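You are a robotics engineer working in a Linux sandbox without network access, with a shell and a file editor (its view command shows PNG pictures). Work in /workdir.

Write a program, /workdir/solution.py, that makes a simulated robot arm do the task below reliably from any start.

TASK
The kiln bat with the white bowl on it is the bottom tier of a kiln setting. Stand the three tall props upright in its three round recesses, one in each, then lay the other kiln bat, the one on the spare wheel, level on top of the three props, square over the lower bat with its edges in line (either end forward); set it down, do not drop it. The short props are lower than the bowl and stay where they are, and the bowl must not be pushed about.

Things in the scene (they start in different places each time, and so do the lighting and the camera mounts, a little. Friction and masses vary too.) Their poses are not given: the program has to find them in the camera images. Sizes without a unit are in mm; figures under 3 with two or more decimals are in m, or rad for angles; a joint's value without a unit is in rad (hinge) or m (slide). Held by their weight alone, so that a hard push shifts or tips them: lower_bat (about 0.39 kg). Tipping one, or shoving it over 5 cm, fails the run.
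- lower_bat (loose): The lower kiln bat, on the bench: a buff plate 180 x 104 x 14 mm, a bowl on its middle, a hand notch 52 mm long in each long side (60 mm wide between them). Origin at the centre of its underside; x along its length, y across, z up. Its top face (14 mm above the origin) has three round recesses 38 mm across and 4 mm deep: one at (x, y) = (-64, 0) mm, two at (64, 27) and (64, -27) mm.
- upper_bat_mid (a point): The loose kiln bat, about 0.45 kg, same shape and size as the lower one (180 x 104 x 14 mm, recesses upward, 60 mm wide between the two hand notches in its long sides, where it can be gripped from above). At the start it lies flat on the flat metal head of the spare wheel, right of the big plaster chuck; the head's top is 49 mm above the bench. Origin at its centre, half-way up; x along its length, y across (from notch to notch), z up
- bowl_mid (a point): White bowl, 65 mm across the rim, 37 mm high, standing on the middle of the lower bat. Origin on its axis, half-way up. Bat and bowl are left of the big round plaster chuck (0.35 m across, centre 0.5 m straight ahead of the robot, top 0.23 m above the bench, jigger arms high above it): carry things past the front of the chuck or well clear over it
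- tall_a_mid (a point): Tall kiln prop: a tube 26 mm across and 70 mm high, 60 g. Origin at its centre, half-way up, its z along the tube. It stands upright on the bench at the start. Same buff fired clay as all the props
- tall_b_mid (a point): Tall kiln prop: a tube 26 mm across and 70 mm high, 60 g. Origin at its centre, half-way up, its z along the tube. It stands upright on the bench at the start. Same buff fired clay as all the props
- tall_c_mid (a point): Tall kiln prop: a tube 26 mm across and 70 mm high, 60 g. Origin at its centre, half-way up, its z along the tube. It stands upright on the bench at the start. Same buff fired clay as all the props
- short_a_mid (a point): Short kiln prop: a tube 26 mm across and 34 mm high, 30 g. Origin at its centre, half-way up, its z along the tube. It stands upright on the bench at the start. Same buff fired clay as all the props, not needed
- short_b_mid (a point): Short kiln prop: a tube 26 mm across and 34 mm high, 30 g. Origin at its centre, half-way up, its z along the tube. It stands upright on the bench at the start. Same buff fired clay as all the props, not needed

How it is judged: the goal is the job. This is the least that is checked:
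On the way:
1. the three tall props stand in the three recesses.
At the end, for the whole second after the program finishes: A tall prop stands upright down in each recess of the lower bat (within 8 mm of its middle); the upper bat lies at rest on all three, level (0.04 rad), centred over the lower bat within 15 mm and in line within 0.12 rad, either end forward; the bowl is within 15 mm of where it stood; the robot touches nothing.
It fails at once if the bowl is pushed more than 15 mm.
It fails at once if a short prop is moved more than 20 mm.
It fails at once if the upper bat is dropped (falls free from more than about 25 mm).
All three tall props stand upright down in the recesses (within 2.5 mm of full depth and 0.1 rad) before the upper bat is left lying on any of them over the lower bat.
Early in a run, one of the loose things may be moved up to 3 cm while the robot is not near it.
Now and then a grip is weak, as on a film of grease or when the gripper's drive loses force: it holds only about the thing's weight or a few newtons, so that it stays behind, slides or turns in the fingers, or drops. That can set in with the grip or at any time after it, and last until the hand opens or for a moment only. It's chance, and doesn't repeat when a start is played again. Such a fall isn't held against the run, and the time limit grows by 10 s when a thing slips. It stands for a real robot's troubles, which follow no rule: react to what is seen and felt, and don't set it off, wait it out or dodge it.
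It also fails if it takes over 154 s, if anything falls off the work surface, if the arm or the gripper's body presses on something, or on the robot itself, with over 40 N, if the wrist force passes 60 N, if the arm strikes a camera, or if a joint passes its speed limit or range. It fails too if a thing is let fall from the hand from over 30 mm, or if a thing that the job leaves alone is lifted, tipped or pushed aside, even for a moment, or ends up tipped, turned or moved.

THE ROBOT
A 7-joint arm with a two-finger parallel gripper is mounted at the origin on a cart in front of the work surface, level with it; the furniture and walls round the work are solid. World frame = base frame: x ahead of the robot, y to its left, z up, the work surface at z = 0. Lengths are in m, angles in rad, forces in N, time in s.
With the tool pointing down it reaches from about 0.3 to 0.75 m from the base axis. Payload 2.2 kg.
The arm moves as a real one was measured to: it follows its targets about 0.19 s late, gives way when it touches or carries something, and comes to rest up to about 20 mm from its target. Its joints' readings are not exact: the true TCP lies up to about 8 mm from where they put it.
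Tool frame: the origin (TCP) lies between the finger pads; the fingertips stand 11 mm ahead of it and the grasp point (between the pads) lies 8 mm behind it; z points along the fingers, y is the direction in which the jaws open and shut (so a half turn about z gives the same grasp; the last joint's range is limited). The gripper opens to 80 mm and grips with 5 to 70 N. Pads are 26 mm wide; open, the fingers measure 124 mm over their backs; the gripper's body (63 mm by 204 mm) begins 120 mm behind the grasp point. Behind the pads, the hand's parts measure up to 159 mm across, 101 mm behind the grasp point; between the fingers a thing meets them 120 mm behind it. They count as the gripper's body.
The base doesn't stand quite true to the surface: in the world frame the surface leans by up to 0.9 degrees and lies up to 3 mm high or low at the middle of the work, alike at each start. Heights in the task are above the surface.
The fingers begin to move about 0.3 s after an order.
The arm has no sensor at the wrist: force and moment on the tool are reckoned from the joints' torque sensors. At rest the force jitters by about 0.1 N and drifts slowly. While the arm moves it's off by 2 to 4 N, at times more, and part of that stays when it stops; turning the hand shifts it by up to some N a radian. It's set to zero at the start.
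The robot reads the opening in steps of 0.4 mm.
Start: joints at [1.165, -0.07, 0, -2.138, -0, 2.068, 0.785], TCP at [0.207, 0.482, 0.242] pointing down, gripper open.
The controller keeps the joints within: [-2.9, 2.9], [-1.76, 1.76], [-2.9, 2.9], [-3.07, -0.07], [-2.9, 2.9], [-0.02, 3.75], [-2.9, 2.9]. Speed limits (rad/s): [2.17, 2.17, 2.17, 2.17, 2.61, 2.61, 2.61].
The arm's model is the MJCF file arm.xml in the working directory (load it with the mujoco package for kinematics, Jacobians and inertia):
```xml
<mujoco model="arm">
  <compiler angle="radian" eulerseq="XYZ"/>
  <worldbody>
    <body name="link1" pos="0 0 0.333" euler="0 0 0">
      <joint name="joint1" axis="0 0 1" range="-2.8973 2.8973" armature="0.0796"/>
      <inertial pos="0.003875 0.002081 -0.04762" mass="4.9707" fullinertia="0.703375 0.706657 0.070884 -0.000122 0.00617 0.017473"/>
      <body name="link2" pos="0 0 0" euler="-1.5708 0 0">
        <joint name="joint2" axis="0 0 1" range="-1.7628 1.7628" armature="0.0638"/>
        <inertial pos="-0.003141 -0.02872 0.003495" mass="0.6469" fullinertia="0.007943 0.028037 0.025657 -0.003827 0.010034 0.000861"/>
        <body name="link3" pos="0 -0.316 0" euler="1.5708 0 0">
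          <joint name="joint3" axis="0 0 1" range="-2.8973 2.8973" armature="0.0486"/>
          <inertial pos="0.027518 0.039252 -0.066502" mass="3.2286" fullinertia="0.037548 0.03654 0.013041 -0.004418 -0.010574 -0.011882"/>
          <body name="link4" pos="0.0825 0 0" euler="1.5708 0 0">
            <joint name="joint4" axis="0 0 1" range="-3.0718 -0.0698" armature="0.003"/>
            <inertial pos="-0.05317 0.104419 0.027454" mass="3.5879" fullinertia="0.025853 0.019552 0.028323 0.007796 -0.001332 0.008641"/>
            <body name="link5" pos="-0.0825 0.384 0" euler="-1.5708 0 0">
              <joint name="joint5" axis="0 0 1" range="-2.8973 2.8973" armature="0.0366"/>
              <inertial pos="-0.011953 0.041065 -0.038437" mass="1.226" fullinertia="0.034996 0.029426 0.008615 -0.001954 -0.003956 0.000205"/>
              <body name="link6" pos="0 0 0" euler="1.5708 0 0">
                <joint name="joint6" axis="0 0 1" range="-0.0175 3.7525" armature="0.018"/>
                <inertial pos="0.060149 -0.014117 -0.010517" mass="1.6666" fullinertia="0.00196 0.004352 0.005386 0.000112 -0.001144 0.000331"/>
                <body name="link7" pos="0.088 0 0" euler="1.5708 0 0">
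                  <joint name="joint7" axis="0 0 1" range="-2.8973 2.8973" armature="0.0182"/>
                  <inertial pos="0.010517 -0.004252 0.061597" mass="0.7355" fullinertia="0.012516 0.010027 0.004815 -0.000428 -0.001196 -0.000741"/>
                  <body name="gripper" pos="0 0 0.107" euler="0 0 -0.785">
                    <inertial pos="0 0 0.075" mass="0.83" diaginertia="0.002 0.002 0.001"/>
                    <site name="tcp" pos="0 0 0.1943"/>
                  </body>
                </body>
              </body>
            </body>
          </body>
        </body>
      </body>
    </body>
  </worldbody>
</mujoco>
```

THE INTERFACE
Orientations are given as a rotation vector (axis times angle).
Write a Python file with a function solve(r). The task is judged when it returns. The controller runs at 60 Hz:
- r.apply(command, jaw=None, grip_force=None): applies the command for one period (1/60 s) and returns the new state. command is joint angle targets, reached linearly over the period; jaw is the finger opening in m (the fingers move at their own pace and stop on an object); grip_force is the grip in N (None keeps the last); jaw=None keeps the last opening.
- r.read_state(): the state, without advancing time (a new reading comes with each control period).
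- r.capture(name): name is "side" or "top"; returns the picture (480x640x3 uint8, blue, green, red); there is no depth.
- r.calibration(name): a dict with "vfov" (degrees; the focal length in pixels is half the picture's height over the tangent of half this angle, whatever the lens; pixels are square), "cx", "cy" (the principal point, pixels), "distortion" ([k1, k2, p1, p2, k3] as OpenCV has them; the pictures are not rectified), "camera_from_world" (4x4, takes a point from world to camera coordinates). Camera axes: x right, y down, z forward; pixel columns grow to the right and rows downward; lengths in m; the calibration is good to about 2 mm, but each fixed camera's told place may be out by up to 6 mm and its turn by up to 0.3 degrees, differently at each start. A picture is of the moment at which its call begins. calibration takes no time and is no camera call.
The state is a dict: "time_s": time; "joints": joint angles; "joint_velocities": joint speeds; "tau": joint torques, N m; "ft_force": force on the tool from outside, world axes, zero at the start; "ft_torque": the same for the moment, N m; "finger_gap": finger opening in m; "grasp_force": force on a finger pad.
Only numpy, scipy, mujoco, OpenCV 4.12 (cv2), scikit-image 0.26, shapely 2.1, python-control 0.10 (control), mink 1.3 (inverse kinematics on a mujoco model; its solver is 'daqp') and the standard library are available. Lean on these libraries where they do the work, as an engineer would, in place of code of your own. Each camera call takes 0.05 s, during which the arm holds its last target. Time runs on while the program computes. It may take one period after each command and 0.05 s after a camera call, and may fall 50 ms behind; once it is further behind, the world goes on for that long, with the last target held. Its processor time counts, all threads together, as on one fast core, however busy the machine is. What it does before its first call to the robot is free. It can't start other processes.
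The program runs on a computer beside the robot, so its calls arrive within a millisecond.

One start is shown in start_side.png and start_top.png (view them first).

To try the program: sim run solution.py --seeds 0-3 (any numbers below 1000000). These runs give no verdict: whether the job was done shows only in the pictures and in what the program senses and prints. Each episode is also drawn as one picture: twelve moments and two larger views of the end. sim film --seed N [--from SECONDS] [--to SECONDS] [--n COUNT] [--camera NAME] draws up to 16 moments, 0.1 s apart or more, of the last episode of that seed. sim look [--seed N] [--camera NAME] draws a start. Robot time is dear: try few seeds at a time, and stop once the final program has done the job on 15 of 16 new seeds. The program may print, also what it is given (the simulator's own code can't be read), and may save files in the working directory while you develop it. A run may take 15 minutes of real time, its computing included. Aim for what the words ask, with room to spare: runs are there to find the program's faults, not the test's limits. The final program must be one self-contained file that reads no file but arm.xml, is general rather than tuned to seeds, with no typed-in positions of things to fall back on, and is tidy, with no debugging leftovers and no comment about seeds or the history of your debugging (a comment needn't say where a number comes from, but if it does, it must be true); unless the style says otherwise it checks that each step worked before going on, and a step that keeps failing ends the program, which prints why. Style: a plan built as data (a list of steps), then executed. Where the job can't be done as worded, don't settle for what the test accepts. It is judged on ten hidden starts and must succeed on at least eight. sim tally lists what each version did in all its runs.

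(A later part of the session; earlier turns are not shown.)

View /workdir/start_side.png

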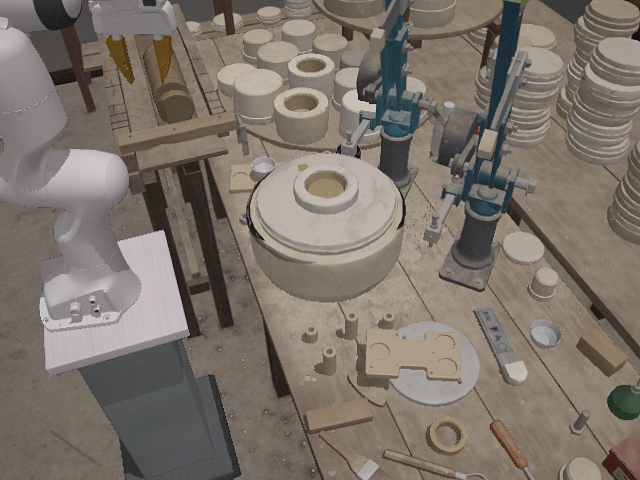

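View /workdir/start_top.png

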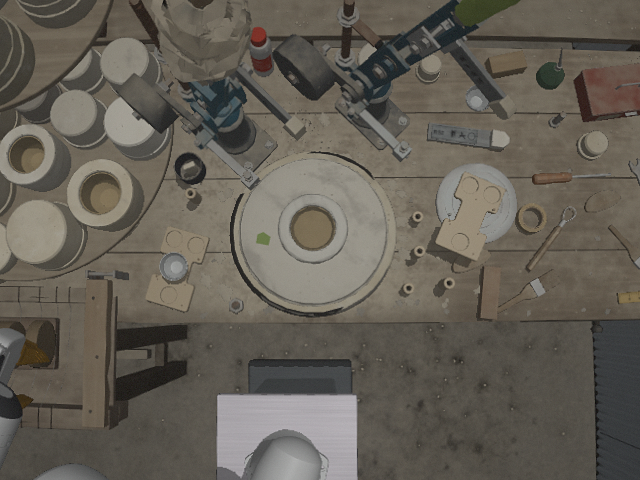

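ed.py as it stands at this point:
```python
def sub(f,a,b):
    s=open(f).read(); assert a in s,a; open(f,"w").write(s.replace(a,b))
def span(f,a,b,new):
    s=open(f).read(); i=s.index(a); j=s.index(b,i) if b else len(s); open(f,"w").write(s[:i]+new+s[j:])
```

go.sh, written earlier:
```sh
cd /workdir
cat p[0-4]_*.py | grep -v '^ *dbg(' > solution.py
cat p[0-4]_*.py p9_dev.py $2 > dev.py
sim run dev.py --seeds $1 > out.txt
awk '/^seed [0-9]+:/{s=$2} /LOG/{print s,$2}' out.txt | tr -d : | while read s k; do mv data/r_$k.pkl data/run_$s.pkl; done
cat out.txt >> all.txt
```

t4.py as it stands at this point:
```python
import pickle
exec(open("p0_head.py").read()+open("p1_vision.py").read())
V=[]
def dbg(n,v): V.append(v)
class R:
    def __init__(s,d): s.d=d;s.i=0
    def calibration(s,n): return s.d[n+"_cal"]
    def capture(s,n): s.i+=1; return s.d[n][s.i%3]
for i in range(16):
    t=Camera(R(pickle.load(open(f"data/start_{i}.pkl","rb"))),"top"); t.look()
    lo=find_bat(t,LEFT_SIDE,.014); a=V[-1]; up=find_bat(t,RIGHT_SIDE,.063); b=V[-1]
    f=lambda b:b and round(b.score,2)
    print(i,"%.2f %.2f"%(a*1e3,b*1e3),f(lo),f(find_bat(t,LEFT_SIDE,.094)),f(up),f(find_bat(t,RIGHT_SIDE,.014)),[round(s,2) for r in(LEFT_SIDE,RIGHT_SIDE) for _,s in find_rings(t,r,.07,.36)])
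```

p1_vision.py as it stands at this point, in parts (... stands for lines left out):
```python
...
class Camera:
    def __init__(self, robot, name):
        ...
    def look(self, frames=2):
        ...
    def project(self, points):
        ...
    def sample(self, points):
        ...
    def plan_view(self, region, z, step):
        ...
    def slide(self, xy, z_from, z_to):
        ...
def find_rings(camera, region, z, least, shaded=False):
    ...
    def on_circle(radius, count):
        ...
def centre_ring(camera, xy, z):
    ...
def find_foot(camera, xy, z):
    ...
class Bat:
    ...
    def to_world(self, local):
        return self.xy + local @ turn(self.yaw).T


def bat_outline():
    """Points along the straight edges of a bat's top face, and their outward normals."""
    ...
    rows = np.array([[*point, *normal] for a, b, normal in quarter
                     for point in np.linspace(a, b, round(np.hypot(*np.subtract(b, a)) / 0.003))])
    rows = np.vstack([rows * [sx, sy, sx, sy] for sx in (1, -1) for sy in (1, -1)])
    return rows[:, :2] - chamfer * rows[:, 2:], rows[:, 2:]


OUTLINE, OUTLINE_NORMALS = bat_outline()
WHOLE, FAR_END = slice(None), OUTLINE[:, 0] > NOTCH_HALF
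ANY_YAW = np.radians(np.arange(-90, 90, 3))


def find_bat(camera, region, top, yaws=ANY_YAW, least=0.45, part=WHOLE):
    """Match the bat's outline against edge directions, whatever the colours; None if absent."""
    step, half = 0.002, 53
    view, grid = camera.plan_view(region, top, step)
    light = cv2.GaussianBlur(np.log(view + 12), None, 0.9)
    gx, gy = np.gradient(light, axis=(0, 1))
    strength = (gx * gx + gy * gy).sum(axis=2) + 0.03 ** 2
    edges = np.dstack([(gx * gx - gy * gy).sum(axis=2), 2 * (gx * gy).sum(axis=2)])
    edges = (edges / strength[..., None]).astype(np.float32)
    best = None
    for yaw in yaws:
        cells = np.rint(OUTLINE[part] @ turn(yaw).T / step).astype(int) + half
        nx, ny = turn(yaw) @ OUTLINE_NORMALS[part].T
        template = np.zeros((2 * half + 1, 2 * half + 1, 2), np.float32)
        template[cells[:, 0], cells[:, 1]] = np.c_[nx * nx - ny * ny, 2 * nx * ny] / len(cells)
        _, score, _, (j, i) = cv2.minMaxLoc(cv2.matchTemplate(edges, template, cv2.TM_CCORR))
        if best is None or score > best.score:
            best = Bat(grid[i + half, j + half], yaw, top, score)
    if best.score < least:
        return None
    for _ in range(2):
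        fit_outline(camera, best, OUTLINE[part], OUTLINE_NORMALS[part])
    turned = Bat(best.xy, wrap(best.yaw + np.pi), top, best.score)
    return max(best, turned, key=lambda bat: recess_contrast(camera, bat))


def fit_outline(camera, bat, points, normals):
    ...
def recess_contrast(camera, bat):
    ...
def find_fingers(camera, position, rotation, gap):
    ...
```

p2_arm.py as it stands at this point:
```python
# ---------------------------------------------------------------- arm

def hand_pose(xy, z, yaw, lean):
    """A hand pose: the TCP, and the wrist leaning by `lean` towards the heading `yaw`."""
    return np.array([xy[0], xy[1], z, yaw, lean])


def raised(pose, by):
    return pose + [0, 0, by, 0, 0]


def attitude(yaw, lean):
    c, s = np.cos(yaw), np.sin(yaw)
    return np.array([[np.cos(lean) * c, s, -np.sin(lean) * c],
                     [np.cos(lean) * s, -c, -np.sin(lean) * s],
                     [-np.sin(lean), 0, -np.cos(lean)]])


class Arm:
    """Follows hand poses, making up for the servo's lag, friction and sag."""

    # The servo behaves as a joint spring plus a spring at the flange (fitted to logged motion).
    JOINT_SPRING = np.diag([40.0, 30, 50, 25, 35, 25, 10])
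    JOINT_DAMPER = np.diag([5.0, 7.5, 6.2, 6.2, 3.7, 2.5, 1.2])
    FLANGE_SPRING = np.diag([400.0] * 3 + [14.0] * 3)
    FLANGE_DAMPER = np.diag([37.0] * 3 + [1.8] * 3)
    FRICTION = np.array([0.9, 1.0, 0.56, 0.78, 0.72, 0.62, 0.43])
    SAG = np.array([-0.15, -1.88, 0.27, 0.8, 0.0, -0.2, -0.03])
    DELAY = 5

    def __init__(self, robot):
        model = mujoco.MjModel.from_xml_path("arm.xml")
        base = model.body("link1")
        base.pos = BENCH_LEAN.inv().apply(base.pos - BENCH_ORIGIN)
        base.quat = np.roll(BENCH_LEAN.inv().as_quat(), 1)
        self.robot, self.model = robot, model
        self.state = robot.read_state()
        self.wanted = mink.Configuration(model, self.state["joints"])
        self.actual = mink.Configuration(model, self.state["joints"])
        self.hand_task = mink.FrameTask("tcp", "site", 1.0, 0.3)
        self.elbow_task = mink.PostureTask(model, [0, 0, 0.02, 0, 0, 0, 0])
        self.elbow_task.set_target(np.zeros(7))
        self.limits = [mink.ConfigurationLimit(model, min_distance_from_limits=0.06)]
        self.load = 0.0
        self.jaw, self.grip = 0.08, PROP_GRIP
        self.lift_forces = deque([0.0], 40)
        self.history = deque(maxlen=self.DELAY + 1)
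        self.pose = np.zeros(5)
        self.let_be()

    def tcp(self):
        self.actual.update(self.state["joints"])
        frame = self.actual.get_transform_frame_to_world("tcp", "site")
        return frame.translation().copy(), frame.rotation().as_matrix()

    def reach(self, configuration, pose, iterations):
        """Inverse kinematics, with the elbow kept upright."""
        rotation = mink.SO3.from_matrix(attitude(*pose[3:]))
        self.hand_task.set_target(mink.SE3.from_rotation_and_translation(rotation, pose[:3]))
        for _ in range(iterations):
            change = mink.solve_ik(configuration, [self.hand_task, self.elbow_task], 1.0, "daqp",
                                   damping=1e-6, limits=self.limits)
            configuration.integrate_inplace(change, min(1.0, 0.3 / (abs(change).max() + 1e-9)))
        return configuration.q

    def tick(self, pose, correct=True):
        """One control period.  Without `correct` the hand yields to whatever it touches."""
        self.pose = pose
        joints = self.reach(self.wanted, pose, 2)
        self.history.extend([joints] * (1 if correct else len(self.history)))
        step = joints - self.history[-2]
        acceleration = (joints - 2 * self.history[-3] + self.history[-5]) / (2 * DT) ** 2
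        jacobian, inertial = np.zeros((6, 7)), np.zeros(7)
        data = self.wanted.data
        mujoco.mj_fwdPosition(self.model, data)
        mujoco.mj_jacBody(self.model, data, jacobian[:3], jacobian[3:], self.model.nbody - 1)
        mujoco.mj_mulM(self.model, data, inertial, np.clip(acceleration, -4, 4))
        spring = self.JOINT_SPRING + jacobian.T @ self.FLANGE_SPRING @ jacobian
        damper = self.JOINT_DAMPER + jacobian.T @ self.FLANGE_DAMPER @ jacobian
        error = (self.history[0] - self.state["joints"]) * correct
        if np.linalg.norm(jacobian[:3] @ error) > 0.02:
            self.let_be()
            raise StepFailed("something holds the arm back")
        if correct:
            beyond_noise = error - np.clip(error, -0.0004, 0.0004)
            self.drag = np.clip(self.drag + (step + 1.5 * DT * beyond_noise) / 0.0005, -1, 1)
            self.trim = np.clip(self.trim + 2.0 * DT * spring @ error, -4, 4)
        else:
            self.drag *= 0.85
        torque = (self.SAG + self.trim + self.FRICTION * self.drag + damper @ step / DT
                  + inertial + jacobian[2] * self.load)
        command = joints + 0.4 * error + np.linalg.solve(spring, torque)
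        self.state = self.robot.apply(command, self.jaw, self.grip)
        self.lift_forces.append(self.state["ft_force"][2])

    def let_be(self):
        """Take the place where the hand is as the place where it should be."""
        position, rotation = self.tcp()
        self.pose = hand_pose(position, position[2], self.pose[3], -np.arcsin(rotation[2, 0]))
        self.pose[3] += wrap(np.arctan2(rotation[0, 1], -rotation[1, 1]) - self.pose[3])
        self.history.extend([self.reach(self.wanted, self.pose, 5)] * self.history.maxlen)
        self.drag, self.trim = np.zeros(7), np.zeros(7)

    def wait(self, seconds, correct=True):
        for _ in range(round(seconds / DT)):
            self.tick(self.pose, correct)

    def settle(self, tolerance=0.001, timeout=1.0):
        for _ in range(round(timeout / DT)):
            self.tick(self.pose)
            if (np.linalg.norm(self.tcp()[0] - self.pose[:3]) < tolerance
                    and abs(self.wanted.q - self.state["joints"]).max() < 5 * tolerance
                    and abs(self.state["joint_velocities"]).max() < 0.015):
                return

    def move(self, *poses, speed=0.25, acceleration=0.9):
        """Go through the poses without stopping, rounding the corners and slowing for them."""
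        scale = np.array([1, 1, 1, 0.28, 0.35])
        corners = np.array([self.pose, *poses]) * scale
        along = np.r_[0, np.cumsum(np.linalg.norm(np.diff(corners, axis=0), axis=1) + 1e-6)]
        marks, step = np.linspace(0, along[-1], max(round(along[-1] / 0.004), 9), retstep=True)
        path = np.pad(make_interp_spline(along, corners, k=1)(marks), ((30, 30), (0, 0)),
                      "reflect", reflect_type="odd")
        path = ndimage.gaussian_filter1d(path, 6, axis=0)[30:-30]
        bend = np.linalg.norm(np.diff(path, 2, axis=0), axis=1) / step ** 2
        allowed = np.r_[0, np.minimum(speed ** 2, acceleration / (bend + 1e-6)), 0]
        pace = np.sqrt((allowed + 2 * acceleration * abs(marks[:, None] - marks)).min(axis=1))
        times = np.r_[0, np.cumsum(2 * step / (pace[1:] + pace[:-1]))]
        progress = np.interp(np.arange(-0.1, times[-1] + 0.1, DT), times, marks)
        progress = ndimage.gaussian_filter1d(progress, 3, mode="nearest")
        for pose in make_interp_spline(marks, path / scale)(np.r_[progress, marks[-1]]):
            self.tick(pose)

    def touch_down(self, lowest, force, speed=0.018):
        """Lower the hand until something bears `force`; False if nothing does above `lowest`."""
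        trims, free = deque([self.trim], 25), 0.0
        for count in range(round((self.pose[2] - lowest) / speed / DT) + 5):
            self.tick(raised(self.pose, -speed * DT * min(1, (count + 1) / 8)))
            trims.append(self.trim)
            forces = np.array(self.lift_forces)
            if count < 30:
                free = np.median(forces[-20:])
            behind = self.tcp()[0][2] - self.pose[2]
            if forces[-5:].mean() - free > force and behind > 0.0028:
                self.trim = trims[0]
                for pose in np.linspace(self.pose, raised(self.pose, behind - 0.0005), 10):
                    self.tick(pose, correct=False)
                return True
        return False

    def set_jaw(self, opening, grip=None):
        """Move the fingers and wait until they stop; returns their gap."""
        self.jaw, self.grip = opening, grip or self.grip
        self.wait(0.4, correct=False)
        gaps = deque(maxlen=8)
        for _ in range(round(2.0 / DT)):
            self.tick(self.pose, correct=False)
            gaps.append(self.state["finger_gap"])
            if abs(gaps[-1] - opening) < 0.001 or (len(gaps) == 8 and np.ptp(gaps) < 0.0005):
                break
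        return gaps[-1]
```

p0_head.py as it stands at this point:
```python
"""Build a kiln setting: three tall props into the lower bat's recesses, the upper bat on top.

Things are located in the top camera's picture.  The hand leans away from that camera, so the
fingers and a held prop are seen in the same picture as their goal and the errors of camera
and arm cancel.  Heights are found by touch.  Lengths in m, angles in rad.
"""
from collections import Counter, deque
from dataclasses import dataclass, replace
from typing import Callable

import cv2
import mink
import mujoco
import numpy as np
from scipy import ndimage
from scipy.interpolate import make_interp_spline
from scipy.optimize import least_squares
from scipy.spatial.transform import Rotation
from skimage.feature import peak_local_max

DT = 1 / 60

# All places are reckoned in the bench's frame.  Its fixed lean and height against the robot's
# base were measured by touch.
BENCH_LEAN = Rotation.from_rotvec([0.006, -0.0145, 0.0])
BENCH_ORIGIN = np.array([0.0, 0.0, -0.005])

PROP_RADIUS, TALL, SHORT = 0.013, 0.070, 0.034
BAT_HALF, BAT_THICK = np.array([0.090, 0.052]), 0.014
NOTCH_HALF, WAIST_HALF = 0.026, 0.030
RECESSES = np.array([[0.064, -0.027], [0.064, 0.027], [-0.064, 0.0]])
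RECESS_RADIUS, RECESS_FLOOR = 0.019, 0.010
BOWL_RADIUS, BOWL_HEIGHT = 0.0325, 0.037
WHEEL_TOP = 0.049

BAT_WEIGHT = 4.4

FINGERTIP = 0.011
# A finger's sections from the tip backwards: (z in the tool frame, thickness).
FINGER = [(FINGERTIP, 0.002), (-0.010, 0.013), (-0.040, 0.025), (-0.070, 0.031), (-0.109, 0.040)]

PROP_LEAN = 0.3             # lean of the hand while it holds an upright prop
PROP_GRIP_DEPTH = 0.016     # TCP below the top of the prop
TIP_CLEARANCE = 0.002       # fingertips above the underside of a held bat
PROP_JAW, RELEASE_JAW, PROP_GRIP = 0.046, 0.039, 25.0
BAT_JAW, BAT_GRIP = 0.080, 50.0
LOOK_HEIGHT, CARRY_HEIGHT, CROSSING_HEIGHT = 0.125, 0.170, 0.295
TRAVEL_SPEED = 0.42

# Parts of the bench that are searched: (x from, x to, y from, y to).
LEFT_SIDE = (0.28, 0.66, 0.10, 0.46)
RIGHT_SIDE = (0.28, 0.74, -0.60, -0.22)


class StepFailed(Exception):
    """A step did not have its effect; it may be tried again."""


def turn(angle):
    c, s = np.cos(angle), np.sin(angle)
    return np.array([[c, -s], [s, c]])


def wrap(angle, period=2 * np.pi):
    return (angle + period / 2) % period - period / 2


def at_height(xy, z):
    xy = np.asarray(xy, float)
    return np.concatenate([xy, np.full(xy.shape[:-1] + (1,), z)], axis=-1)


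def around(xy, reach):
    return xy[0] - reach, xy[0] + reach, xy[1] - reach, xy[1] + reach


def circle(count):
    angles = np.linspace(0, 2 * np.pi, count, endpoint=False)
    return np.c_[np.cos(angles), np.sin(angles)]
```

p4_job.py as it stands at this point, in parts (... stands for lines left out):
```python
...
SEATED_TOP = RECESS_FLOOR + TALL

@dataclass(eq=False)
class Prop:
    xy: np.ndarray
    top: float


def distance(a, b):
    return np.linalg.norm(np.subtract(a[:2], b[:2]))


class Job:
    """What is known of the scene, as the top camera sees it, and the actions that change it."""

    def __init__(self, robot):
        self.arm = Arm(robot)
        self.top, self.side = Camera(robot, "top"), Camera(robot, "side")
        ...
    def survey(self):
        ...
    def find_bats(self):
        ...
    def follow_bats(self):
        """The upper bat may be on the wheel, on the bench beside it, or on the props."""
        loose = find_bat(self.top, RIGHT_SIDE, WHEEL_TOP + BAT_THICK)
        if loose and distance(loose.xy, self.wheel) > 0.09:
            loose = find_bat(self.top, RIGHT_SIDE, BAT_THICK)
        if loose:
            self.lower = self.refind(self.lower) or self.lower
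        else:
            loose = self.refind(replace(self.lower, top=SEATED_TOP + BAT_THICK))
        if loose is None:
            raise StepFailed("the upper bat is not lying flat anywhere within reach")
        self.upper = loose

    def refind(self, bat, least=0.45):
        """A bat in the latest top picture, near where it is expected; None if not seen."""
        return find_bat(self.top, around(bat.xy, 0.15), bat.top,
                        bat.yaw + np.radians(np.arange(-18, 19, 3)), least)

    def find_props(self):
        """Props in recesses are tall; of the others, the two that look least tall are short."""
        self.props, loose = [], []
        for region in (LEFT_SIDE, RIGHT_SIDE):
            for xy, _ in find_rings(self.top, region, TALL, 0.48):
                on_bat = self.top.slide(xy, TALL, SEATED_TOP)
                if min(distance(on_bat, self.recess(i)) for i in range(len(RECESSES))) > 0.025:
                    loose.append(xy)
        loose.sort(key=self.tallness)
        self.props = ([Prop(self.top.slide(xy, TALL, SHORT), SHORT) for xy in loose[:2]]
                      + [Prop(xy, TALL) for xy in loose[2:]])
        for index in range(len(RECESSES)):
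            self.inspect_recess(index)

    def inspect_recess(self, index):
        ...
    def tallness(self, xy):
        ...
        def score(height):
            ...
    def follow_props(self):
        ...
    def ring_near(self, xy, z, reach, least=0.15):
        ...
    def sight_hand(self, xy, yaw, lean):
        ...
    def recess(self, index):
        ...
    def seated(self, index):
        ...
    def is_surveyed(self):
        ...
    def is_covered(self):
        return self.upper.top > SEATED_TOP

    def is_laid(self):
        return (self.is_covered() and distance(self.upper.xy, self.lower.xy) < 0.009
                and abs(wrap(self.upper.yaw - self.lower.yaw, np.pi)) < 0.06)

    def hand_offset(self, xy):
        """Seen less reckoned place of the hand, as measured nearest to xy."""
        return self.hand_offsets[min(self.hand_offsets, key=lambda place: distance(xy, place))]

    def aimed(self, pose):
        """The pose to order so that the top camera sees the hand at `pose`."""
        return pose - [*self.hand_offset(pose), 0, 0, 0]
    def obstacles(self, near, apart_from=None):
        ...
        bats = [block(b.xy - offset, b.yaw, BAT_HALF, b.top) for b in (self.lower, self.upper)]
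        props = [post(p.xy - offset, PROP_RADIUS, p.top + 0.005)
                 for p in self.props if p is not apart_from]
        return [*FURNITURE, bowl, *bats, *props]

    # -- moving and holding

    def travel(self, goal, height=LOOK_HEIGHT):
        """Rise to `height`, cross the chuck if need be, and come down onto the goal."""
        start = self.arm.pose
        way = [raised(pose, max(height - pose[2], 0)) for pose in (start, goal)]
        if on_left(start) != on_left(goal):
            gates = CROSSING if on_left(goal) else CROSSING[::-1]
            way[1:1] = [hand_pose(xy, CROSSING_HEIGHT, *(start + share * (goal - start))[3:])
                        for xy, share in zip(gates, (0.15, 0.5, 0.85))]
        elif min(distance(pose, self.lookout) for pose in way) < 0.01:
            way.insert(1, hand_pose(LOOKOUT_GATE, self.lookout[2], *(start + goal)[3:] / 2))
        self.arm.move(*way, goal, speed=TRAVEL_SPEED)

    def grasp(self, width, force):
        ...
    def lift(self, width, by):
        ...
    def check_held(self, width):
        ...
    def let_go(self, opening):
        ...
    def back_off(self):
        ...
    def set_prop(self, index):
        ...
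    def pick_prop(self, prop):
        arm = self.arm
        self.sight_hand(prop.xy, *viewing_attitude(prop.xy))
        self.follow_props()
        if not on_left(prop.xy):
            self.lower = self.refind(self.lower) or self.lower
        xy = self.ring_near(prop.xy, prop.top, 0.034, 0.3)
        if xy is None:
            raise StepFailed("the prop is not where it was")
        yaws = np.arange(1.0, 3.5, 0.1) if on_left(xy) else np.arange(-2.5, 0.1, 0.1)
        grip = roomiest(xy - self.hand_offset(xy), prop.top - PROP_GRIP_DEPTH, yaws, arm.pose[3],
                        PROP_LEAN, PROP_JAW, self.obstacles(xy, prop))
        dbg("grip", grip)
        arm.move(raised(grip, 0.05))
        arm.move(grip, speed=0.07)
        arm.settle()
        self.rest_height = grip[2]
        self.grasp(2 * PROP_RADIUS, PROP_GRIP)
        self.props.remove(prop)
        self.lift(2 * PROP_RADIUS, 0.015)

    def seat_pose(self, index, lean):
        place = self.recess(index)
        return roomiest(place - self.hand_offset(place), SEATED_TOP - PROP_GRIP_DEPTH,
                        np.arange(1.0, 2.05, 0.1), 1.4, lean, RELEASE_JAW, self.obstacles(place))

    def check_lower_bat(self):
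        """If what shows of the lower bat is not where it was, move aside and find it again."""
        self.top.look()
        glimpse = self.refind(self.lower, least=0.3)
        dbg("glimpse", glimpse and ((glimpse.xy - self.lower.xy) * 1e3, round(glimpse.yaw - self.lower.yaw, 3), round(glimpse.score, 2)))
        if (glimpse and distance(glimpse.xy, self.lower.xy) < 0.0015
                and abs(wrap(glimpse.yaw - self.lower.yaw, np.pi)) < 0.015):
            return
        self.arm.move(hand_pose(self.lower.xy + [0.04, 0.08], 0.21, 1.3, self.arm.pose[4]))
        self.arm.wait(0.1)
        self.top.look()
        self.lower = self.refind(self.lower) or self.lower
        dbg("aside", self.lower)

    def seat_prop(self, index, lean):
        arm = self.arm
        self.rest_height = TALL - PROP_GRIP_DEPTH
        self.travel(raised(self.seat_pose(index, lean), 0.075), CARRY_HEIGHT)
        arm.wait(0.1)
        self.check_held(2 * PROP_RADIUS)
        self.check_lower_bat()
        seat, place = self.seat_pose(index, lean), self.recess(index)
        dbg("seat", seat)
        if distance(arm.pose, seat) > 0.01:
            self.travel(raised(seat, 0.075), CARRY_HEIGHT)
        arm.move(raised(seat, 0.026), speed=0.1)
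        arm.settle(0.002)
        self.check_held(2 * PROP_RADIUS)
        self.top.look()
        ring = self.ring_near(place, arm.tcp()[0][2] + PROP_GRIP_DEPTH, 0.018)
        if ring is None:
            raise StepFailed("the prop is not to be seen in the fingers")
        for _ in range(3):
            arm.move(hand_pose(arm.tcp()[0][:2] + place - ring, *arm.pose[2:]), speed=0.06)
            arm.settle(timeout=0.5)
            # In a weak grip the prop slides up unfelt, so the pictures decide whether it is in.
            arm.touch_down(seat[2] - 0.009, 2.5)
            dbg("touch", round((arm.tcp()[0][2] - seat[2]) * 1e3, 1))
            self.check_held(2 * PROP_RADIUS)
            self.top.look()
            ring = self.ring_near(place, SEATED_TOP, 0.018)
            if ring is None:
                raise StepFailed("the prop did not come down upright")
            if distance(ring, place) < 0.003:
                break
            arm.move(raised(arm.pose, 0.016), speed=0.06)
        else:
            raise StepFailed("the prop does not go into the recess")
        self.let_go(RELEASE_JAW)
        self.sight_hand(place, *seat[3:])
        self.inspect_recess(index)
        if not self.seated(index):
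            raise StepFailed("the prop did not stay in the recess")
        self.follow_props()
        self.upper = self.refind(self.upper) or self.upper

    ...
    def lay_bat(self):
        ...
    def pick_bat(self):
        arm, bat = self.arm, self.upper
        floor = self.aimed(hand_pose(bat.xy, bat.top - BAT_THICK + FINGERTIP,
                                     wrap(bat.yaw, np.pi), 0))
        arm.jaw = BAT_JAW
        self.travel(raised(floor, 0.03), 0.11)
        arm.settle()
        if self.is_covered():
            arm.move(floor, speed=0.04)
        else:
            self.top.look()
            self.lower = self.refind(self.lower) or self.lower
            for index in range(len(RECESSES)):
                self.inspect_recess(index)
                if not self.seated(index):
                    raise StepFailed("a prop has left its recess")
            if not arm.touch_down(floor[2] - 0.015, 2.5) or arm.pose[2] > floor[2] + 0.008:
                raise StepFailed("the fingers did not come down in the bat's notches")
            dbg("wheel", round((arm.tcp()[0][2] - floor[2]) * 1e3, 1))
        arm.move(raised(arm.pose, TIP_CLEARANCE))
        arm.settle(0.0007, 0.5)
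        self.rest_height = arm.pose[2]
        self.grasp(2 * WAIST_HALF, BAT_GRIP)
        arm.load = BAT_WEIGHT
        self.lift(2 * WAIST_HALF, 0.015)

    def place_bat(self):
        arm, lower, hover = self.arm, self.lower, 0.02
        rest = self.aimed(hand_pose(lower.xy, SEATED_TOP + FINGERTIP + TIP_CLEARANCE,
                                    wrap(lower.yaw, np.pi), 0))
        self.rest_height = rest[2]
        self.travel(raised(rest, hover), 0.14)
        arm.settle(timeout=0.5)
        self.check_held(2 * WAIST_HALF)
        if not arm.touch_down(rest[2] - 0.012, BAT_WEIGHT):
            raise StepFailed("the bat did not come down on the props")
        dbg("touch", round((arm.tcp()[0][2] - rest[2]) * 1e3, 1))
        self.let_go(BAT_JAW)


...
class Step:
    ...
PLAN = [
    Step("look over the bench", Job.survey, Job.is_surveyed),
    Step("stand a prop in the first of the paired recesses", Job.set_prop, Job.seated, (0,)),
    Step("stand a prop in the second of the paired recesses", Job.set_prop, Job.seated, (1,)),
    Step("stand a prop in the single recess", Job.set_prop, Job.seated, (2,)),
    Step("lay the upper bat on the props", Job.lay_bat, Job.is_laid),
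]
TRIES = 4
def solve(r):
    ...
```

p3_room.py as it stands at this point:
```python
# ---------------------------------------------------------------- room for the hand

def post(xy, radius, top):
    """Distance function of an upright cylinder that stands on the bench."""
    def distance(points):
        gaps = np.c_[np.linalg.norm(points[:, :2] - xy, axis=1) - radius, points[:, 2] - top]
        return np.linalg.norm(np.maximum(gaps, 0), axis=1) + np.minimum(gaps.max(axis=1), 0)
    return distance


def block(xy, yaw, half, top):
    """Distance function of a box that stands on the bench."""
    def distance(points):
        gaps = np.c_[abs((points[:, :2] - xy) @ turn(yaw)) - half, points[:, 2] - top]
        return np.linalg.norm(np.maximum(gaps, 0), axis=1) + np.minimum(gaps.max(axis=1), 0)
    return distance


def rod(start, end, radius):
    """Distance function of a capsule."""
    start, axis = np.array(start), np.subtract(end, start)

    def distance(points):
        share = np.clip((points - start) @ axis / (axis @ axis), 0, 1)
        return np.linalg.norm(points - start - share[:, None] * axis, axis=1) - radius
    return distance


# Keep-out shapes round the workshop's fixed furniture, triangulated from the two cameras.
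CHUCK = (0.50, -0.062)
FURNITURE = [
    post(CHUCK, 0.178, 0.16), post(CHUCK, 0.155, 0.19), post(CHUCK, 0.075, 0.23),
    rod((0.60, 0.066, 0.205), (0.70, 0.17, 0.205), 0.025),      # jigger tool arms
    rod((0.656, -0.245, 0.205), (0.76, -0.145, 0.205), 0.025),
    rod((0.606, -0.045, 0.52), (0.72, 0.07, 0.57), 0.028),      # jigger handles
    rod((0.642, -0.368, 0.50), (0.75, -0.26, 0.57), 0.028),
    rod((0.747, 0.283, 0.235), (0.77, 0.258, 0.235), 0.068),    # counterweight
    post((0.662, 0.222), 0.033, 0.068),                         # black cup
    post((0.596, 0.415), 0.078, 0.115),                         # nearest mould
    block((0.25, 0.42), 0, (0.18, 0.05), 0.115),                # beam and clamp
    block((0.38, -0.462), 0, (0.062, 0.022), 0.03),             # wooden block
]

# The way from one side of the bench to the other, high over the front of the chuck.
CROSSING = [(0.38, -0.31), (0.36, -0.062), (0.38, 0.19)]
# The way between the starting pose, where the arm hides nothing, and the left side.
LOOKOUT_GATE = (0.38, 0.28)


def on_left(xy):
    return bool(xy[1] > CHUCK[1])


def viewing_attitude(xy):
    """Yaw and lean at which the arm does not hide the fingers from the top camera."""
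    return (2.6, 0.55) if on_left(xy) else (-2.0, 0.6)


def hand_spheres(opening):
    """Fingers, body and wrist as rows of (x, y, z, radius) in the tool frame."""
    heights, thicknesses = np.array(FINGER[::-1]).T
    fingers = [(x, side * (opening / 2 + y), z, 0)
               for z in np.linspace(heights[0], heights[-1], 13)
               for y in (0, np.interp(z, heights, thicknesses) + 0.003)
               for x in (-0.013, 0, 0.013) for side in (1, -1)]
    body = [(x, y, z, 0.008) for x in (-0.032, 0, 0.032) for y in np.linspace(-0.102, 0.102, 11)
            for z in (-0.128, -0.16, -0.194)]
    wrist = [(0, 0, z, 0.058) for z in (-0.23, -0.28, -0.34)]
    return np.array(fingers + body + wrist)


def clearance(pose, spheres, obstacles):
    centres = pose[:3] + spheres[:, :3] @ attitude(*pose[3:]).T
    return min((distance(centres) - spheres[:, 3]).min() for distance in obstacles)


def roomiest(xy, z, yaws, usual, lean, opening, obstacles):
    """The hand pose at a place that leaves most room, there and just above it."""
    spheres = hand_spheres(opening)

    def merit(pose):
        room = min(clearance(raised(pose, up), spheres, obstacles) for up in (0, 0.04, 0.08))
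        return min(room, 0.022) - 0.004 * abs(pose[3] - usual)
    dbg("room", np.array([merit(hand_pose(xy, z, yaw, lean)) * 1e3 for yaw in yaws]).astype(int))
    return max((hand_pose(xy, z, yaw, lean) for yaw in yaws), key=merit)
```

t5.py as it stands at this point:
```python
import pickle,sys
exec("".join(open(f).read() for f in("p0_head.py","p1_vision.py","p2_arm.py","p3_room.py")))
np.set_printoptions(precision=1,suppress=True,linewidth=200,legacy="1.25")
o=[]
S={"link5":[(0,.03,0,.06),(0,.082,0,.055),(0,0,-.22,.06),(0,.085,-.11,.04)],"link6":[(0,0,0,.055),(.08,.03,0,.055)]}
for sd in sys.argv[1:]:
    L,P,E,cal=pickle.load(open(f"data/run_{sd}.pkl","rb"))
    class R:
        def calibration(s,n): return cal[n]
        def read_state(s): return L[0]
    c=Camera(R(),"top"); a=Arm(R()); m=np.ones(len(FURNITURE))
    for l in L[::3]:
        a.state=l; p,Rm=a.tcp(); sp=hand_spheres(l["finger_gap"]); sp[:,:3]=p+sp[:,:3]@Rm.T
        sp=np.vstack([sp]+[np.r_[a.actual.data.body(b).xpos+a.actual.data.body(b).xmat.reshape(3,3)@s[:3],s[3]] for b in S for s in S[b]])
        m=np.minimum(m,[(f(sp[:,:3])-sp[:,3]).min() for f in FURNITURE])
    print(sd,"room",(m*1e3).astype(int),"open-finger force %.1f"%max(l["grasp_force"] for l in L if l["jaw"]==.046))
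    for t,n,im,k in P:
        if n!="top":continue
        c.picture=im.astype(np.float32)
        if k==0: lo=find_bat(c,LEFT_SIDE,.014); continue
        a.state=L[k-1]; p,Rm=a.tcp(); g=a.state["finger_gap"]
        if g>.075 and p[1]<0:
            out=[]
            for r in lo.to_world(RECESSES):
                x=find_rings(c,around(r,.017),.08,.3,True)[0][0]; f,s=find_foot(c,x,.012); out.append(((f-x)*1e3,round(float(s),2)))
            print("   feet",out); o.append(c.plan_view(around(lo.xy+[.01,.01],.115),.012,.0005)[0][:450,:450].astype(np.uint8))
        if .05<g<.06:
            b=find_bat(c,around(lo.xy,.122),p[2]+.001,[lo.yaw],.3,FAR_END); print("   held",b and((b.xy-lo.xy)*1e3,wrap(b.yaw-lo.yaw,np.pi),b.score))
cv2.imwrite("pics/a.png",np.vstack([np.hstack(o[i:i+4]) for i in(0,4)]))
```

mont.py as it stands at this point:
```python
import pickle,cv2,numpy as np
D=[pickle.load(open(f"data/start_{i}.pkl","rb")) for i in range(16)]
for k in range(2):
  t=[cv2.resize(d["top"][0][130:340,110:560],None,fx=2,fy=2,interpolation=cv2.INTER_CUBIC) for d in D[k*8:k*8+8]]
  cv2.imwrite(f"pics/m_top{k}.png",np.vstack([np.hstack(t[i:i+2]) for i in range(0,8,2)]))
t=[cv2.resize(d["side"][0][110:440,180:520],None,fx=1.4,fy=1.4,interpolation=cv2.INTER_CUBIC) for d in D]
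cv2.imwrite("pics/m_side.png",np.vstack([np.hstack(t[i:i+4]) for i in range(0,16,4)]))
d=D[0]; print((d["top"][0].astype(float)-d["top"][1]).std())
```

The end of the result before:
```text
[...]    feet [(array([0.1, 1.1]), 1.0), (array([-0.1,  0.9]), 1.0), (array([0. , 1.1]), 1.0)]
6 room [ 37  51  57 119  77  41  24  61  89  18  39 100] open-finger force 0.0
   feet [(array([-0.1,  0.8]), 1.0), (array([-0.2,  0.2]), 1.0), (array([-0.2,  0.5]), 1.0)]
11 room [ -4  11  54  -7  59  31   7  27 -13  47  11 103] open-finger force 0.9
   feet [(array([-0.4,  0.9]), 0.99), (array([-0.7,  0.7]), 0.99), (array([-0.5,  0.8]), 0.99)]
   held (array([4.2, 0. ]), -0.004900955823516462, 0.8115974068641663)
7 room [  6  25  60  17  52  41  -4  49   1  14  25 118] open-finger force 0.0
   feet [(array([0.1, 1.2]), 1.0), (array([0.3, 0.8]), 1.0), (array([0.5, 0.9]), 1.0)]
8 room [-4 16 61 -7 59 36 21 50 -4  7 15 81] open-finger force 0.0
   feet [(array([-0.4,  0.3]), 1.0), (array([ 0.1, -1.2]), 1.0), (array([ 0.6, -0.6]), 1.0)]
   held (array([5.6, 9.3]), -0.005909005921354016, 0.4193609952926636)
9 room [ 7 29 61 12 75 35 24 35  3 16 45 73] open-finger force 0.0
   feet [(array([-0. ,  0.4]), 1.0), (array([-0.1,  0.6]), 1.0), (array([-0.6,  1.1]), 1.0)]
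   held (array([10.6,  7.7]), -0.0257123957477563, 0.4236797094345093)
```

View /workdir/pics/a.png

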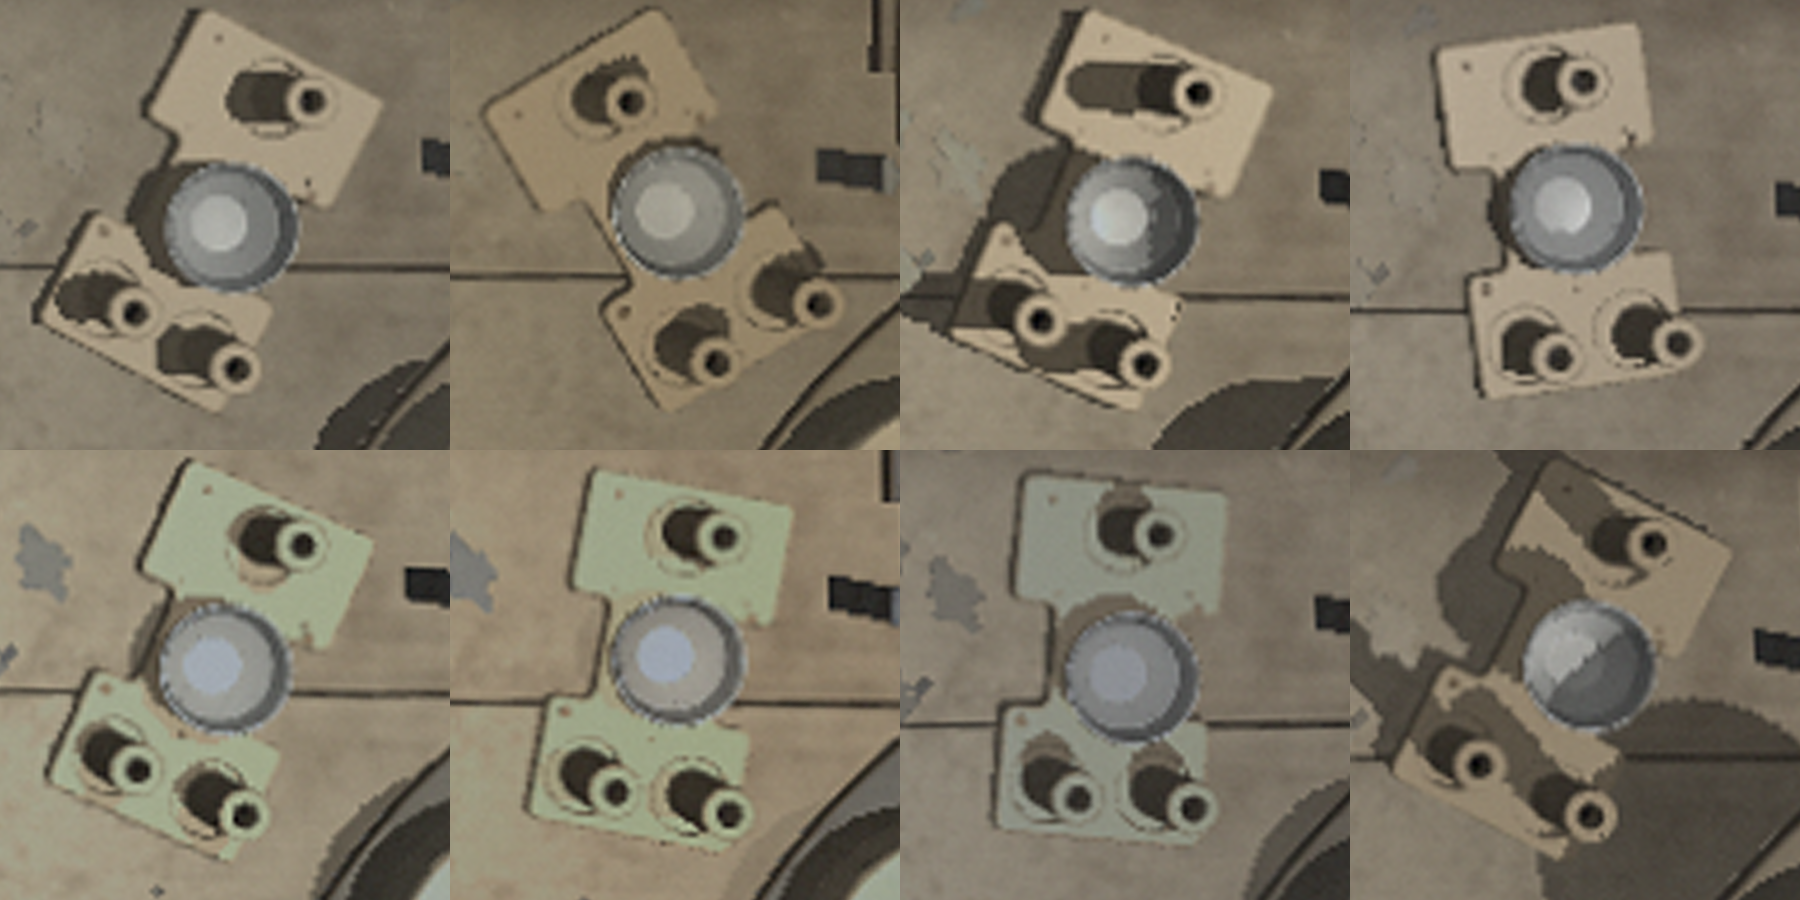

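```bash
cd /workdir; python - <<'E'
from ed import *
sub("p1_vision.py",", part=WHOLE","");sub("p1_vision.py","[part]","")
sub("p1_vision.py","WHOLE, FAR_END = slice(None), OUTLINE[:, 0] > NOTCH_HALF\n","")
sub("p2_arm.py","        if np.linalg.norm(jacobian[:3] @ error) > 0.02:","        behind, pace = (np.linalg.norm(jacobian[:3] @ change) for change in (error, step / DT))\n        if behind > 0.02 + 0.06 * pace:")
sub("p0_head.py","LOOK_HEIGHT,","BAT_TRIM = (-0.005, -0.001)   # measured aiming error of the upright hand against the leaning one\nLOOK_HEIGHT,")
sub("p4_job.py","hand_pose(lower.xy, SEATED_TOP + FINGERTIP + TIP_CLEARANCE,\n                                    wrap","hand_pose(lower.xy + BAT_TRIM, SEATED_TOP + FINGERTIP + TIP_CLEARANCE,\n                                    wrap")
span("p4_job.py","    def travel(","        if on_left(start) !=",'''    def travel(self, goal, leave=LOOK_HEIGHT, arrive=LOOK_HEIGHT):
        """Rise to the height `leave`, cross the chuck if need be, and come down from `arrive`."""
        start = self.arm.pose
        way = [raised(start, max(leave - start[2], 0)), raised(goal, max(arrive - goal[2], 0))]
''')
sub("p4_job.py","goal, speed=TRAVEL_SPEED)","goal, speed=BAT_SPEED if self.arm.load else TRAVEL_SPEED)")
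sub("p0_head.py","TRAVEL_SPEED = 0.42","TRAVEL_SPEED, BAT_SPEED = 0.42, 0.35")
sub("p4_job.py","0.075), CARRY_HEIGHT)","0.075), CARRY_HEIGHT, CARRY_HEIGHT)")
sub("p4_job.py","hover), 0.14)","hover), 0.105, 0.15)")
sub("p4_job.py","self.travel(raised(floor, 0.03), 0.11)","self.travel(raised(floor, 0.03), arrive=0.1)")
sub("p4_job.py","self.lower = self.refind(self.lower) or self.lower","self.follow_lower_bat()")
sub("p4_job.py","    def find_props(self)",'''    def follow_lower_bat(self):
        """Props and their shadows blur the outline, so only a real shift replaces the pose."""
        seen = self.refind(self.lower)
        if seen and not seen.matches(self.lower, 0.0015, 0.015):
            self.lower = replace(seen, yaw=self.lower.yaw + wrap(seen.yaw - self.lower.yaw, np.pi))

    def find_props(self)''')
sub("p1_vision.py","@ turn(self.yaw).T\n",'''@ turn(self.yaw).T

    def matches(self, other, shift, twist):
        return distance(self.xy, other.xy) < shift and abs(wrap(self.yaw - other.yaw, np.pi)) < twist
''')
span("p4_job.py","def distance(","class Job","")
sub("p0_head.py","def at_height","def distance(a, b):\n    return np.linalg.norm(np.subtract(a[:2], b[:2]))\n\n\ndef at_height")
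span("p4_job.py","        if (glimpse and","            return\n","        if glimpse and glimpse.matches(self.lower, 0.0015, 0.015):\n")
span("p4_job.py","        return (self.is_covered() and","\n    def hand_offset","        return self.is_covered() and self.upper.matches(self.lower, 0.009, 0.06)\n")
s=open("p3_room.py").read().replace("def distance(points)","def room(points)").replace("return distance\n","return room\n").replace("(distance(centres) - spheres[:, 3]).min() for distance in","(room(centres) - spheres[:, 3]).min() for room in"); open("p3_room.py","w").write(s)
E
cat > inj.py <<'E'

_apply=Rec.apply
def _inj(s,c,j=None,g=None):
    if not hasattr(s,"plan"):
        T=s.r.calibration("top")["camera_from_world"]
        sd=min(range(16),key=lambda i:abs(pickle.load(open(f"data/cal_{i}.pkl","rb"))-T).sum())
        s.plan=eval(open("inj.txt").read()).get(sd,{}); s.k=0; s.j=1; s.t0=0
    if j==0 and s.j!=0: s.k+=1; s.t0=s.t+.55
    s.j=j
    if j==0 and s.k in s.plan and 0<s.t-s.t0-s.plan[s.k]+.3<.35: j=.032 if g<40 else .066
    return _apply(s,c,j,g)
Rec.apply=_inj
E
python -c "
import pickle
for i in range(16): pickle.dump(pickle.load(open(f'data/start_{i}.pkl','rb'))['top_cal']['camera_from_world'],open(f'data/cal_{i}.pkl','wb'))"
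echo '{12:{1:.2,5:.6},13:{1:1.7},14:{1:1.9},2:{1:5.0}}' > inj.txt
cat > br.sh <<'E'
sed 's/array//g; s/Prop(xy=//g; s/Bat(xy=//g' out.txt | grep -vE "drawn|ring|fingers [0-9]|glimpse|LOG|printed|FAIL| grip \[| seat |grasp" | sed -E 's/([0-9]\.[0-9]{3})[0-9]+/\1/g; s/peaks.*limit\)//'
E
bash go.sh 12,13,14,2 inj.py; bash br.sh; grep drawn out.txt
```

```text
seed 12: ran (77.1 s, 1.57 s of it while the program computed)
  : {'wrist_N': 17.62, 'joint_speed': 0.62}
    0.0 survey ([0.431, 0.291]), yaw=-0.308, top=0.014, score=0.790) ([ 0.56 , -0.412]), yaw=-0.125, top=0.063, score=0.806) [([ 0.543, -0.301]), top=0.034), ([0.611, 0.222]), top=0.034), ([ 0.381, -0.276]), top=0.07), ([ 0.39 , -0.351]), top=0.07), ([ 0.466, -0.291]), top=0.07)]
    14.5 aside ([0.431, 0.291]), yaw=-0.308, top=0.014, score=0.790)
    Could not stand a prop in the first of the paired recesses: the prop is not to be seen in the fingers.
    22.0 survey ([0.431, 0.291]), yaw=-0.308, top=0.014, score=0.790) ([ 0.56 , -0.412]), yaw=-0.125, top=0.063, score=0.806) [([ 0.543, -0.301]), top=0.034), ([0.611, 0.222]), top=0.034), ([ 0.39 , -0.351]), top=0.07), ([ 0.486, -0.282]), top=0.07)]
    38.5 touch 27.8
    42.5 touch 6.5
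    44.9 touch 6.4
    Could not stand a prop in the first of the paired recesses: the prop did not stay in the recess.
    49.1 survey ([0.432, 0.295]), yaw=-0.250, top=0.014, score=0.706) ([ 0.56 , -0.412]), yaw=-0.125, top=0.063, score=0.808) [([ 0.543, -0.301]), top=0.034), ([0.611, 0.222]), top=0.034), ([ 0.39 , -0.351]), top=0.07), ([0.489, 0.257]), top=0.08)]
    65.0 touch 32.1
    67.9 touch 32.9
    70.2 touch 32.9
    Could not stand a prop in the second of the paired recesses: the prop did not stay in the recess.
    74.5 survey ([0.432, 0.295]), yaw=-0.250, top=0.014, score=0.706) ([ 0.56 , -0.412]), yaw=-0.125, top=0.063, score=0.804) [([ 0.543, -0.301]), top=0.034), ([0.611, 0.222]), top=0.034), ([0.488, 0.258]), top=0.08)]
    Could not stand a prop in the second of the paired recesses: no tall prop is left standing.
    74.5 survey ([0.432, 0.295]), yaw=-0.250, top=0.014, score=0.706) ([ 0.56 , -0.412]), yaw=-0.125, top=0.063, score=0.809) [([ 0.543, -0.301]), top=0.034), ([0.611, 0.222]), top=0.034), ([0.488, 0.258]), top=0.08)]
    Could not stand a prop in the second of the paired recesses: no tall prop is left standing.
    74.5 survey ([0.432, 0.295]), yaw=-0.250, top=0.014, score=0.706) ([ 0.56 , -0.412]), yaw=-0.125, top=0.063, score=0.807) [([ 0.543, -0.301]), top=0.034), ([0.611, 0.222]), top=0.034), ([0.488, 0.258]), top=0.08)]
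    Could not stand a prop in the second of the paired recesses: no tall prop is left standing.
    Giving up after 4 tries.
seed 13: ran (55.78 s, 1.47 s of it while the program computed)
  : {'wrist_N': 3.64, 'joint_speed': 0.64}
    0.0 survey ([0.459, 0.285]), yaw=-0.215, top=0.014, score=0.777) ([ 0.566, -0.412]), yaw=0.070, top=0.063, score=0.766) [([ 0.385, -0.276]), top=0.034), ([0.608, 0.218]), top=0.034), ([ 0.556, -0.305]), top=0.07), ([ 0.404, -0.353]), top=0.07), ([ 0.471, -0.305]), top=0.07)]
    Could not stand a prop in the first of the paired recesses: it slipped out of the fingers.
    15.2 survey ([0.459, 0.285]), yaw=-0.215, top=0.014, score=0.777) ([ 0.58 , -0.433]), yaw=0.068, top=0.063, score=0.761) [([ 0.385, -0.276]), top=0.034), ([0.608, 0.218]), top=0.034), ([ 0.404, -0.353]), top=0.07), ([ 0.471, -0.305]), top=0.07)]
    31.4 touch 2.8
    48.9 touch 3.0
    Could not stand a prop in the single recess: no tall prop is left standing.
    53.2 survey ([0.459, 0.285]), yaw=-0.215, top=0.014, score=0.777) ([ 0.58 , -0.433]), yaw=0.068, top=0.063, score=0.757) [([ 0.385, -0.276]), top=0.034), ([0.608, 0.218]), top=0.034), ([0.515, 0.246]), top=0.08), ([0.527, 0.299]), top=0.08)]
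    Could not stand a prop in the single recess: no tall prop is left standing.
    53.2 survey ([0.459, 0.285]), yaw=-0.215, top=0.014, score=0.777) ([ 0.58 , -0.433]), yaw=0.068, top=0.063, score=0.761) [([ 0.385, -0.276]), top=0.034), ([0.608, 0.218]), top=0.034), ([0.515, 0.246]), top=0.08), ([0.527, 0.299]), top=0.08)]
    Could not stand a prop in the single recess: no tall prop is left standing.
    53.2 survey ([0.459, 0.285]), yaw=-0.215, top=0.014, score=0.777) ([ 0.58 , -0.433]), yaw=0.068, top=0.063, score=0.760) [([ 0.385, -0.276]), top=0.034), ([0.608, 0.218]), top=0.034), ([0.515, 0.246]), top=0.08), ([0.527, 0.299]), top=0.08)]
    Could not stand a prop in the single recess: no tall prop is left standing.
    Giving up after 4 tries.
seed 14: ran (50.79 s, 1.43 s of it while the program computed)
  : {'wrist_N': 4.82, 'joint_speed': 0.71}
    0.0 survey ([0.45, 0.27]), yaw=0.446, top=0.014, score=0.728) ([ 0.552, -0.415]), yaw=-0.452, top=0.063, score=0.774) [([ 0.388, -0.268]), top=0.034), ([ 0.462, -0.293]), top=0.034), ([ 0.54 , -0.301]), top=0.07), ([ 0.399, -0.362]), top=0.07), ([0.604, 0.224]), top=0.07)]
    Could not stand a prop in the first of the paired recesses: it slipped out of the fingers.
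    10.8 survey ([0.45, 0.27]), yaw=0.446, top=0.014, score=0.728) ([ 0.538, -0.411]), yaw=-0.454, top=0.063, score=0.769) [([ 0.388, -0.268]), top=0.034), ([ 0.462, -0.293]), top=0.034), ([ 0.54 , -0.301]), top=0.07), ([ 0.399, -0.362]), top=0.07)]
    26.4 touch 8.0
    43.9 touch 2.7
    Could not stand a prop in the single recess: no tall prop is left standing.
    48.2 survey ([0.45, 0.27]), yaw=0.446, top=0.014, score=0.728) ([ 0.538, -0.411]), yaw=-0.453, top=0.063, score=0.771) [([ 0.388, -0.268]), top=0.034), ([ 0.462, -0.293]), top=0.034), ([0.519, 0.276]), top=0.08), ([0.495, 0.322]), top=0.08)]
    Could not stand a prop in the single recess: no tall prop is left standing.
    48.2 survey ([0.45, 0.27]), yaw=0.446, top=0.014, score=0.728) ([ 0.538, -0.411]), yaw=-0.453, top=0.063, score=0.770) [([ 0.388, -0.268]), top=0.034), ([ 0.462, -0.293]), top=0.034), ([0.52 , 0.276]), top=0.08), ([0.495, 0.322]), top=0.08)]
    Could not stand a prop in the single recess: no tall prop is left standing.
    48.2 survey ([0.45, 0.27]), yaw=0.446, top=0.014, score=0.728) ([ 0.538, -0.411]), yaw=-0.453, top=0.063, score=0.770) [([ 0.388, -0.268]), top=0.034), ([ 0.462, -0.293]), top=0.034), ([0.52 , 0.276]), top=0.08), ([0.495, 0.322]), top=0.08)]
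    Could not stand a prop in the single recess: no tall prop is left standing.
    Giving up after 4 tries.
seed 2: ran (57.75 s, 1.5 s of it while the program computed)
  : {'wrist_N': 9.8, 'joint_speed': 0.58}
    0.0 survey ([0.436, 0.263]), yaw=-0.402, top=0.014, score=0.802) ([ 0.554, -0.419]), yaw=-0.394, top=0.063, score=0.717) [([ 0.545, -0.306]), top=0.034), ([0.611, 0.215]), top=0.034), ([ 0.478, -0.298]), top=0.07), ([ 0.391, -0.274]), top=0.07), ([ 0.399, -0.353]), top=0.07)]
    Could not stand a prop in the first of the paired recesses: it slipped out of the fingers.
    16.1 survey ([0.436, 0.263]), yaw=-0.402, top=0.014, score=0.802) ([ 0.554, -0.419]), yaw=-0.394, top=0.063, score=0.718) [([ 0.545, -0.306]), top=0.034), ([0.611, 0.215]), top=0.034), ([ 0.488, -0.27 ]), top=0.07), ([ 0.399, -0.354]), top=0.07)]
    32.1 touch 2.4
    51.0 touch 2.4
    Could not stand a prop in the single recess: no tall prop is left standing.
    55.1 survey ([0.436, 0.263]), yaw=-0.402, top=0.014, score=0.802) ([ 0.554, -0.419]), yaw=-0.395, top=0.063, score=0.719) [([ 0.545, -0.306]), top=0.034), ([0.614, 0.213]), top=0.034), ([0.484, 0.215]), top=0.08), ([0.505, 0.265]), top=0.08)]
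    Could not stand a prop in the single recess: no tall prop is left standing.
    55.1 survey ([0.436, 0.263]), yaw=-0.402, top=0.014, score=0.802) ([ 0.554, -0.419]), yaw=-0.395, top=0.063, score=0.717) [([ 0.545, -0.306]), top=0.034), ([0.614, 0.213]), top=0.034), ([0.484, 0.214]), top=0.08), ([0.505, 0.265]), top=0.08)]
    Could not stand a prop in the single recess: no tall prop is left standing.
    55.1 survey ([0.436, 0.263]), yaw=-0.402, top=0.014, score=0.802) ([ 0.554, -0.419]), yaw=-0.394, top=0.063, score=0.717) [([ 0.545, -0.306]), top=0.034), ([0.614, 0.213]), top=0.034), ([0.484, 0.214]), top=0.08), ([0.505, 0.265]), top=0.08)]
    Could not stand a prop in the single recess: no tall prop is left standing.
    Giving up after 4 tries.
4 run
seed 2 drawn, picture: /workdir/pics/film_35_2.png
seed 12 drawn, picture: /workdir/pics/film_35_12.png
seed 13 drawn, picture: /workdir/pics/film_35_13.png
seed 14 drawn, picture: /workdir/pics/film_35_14.png
```

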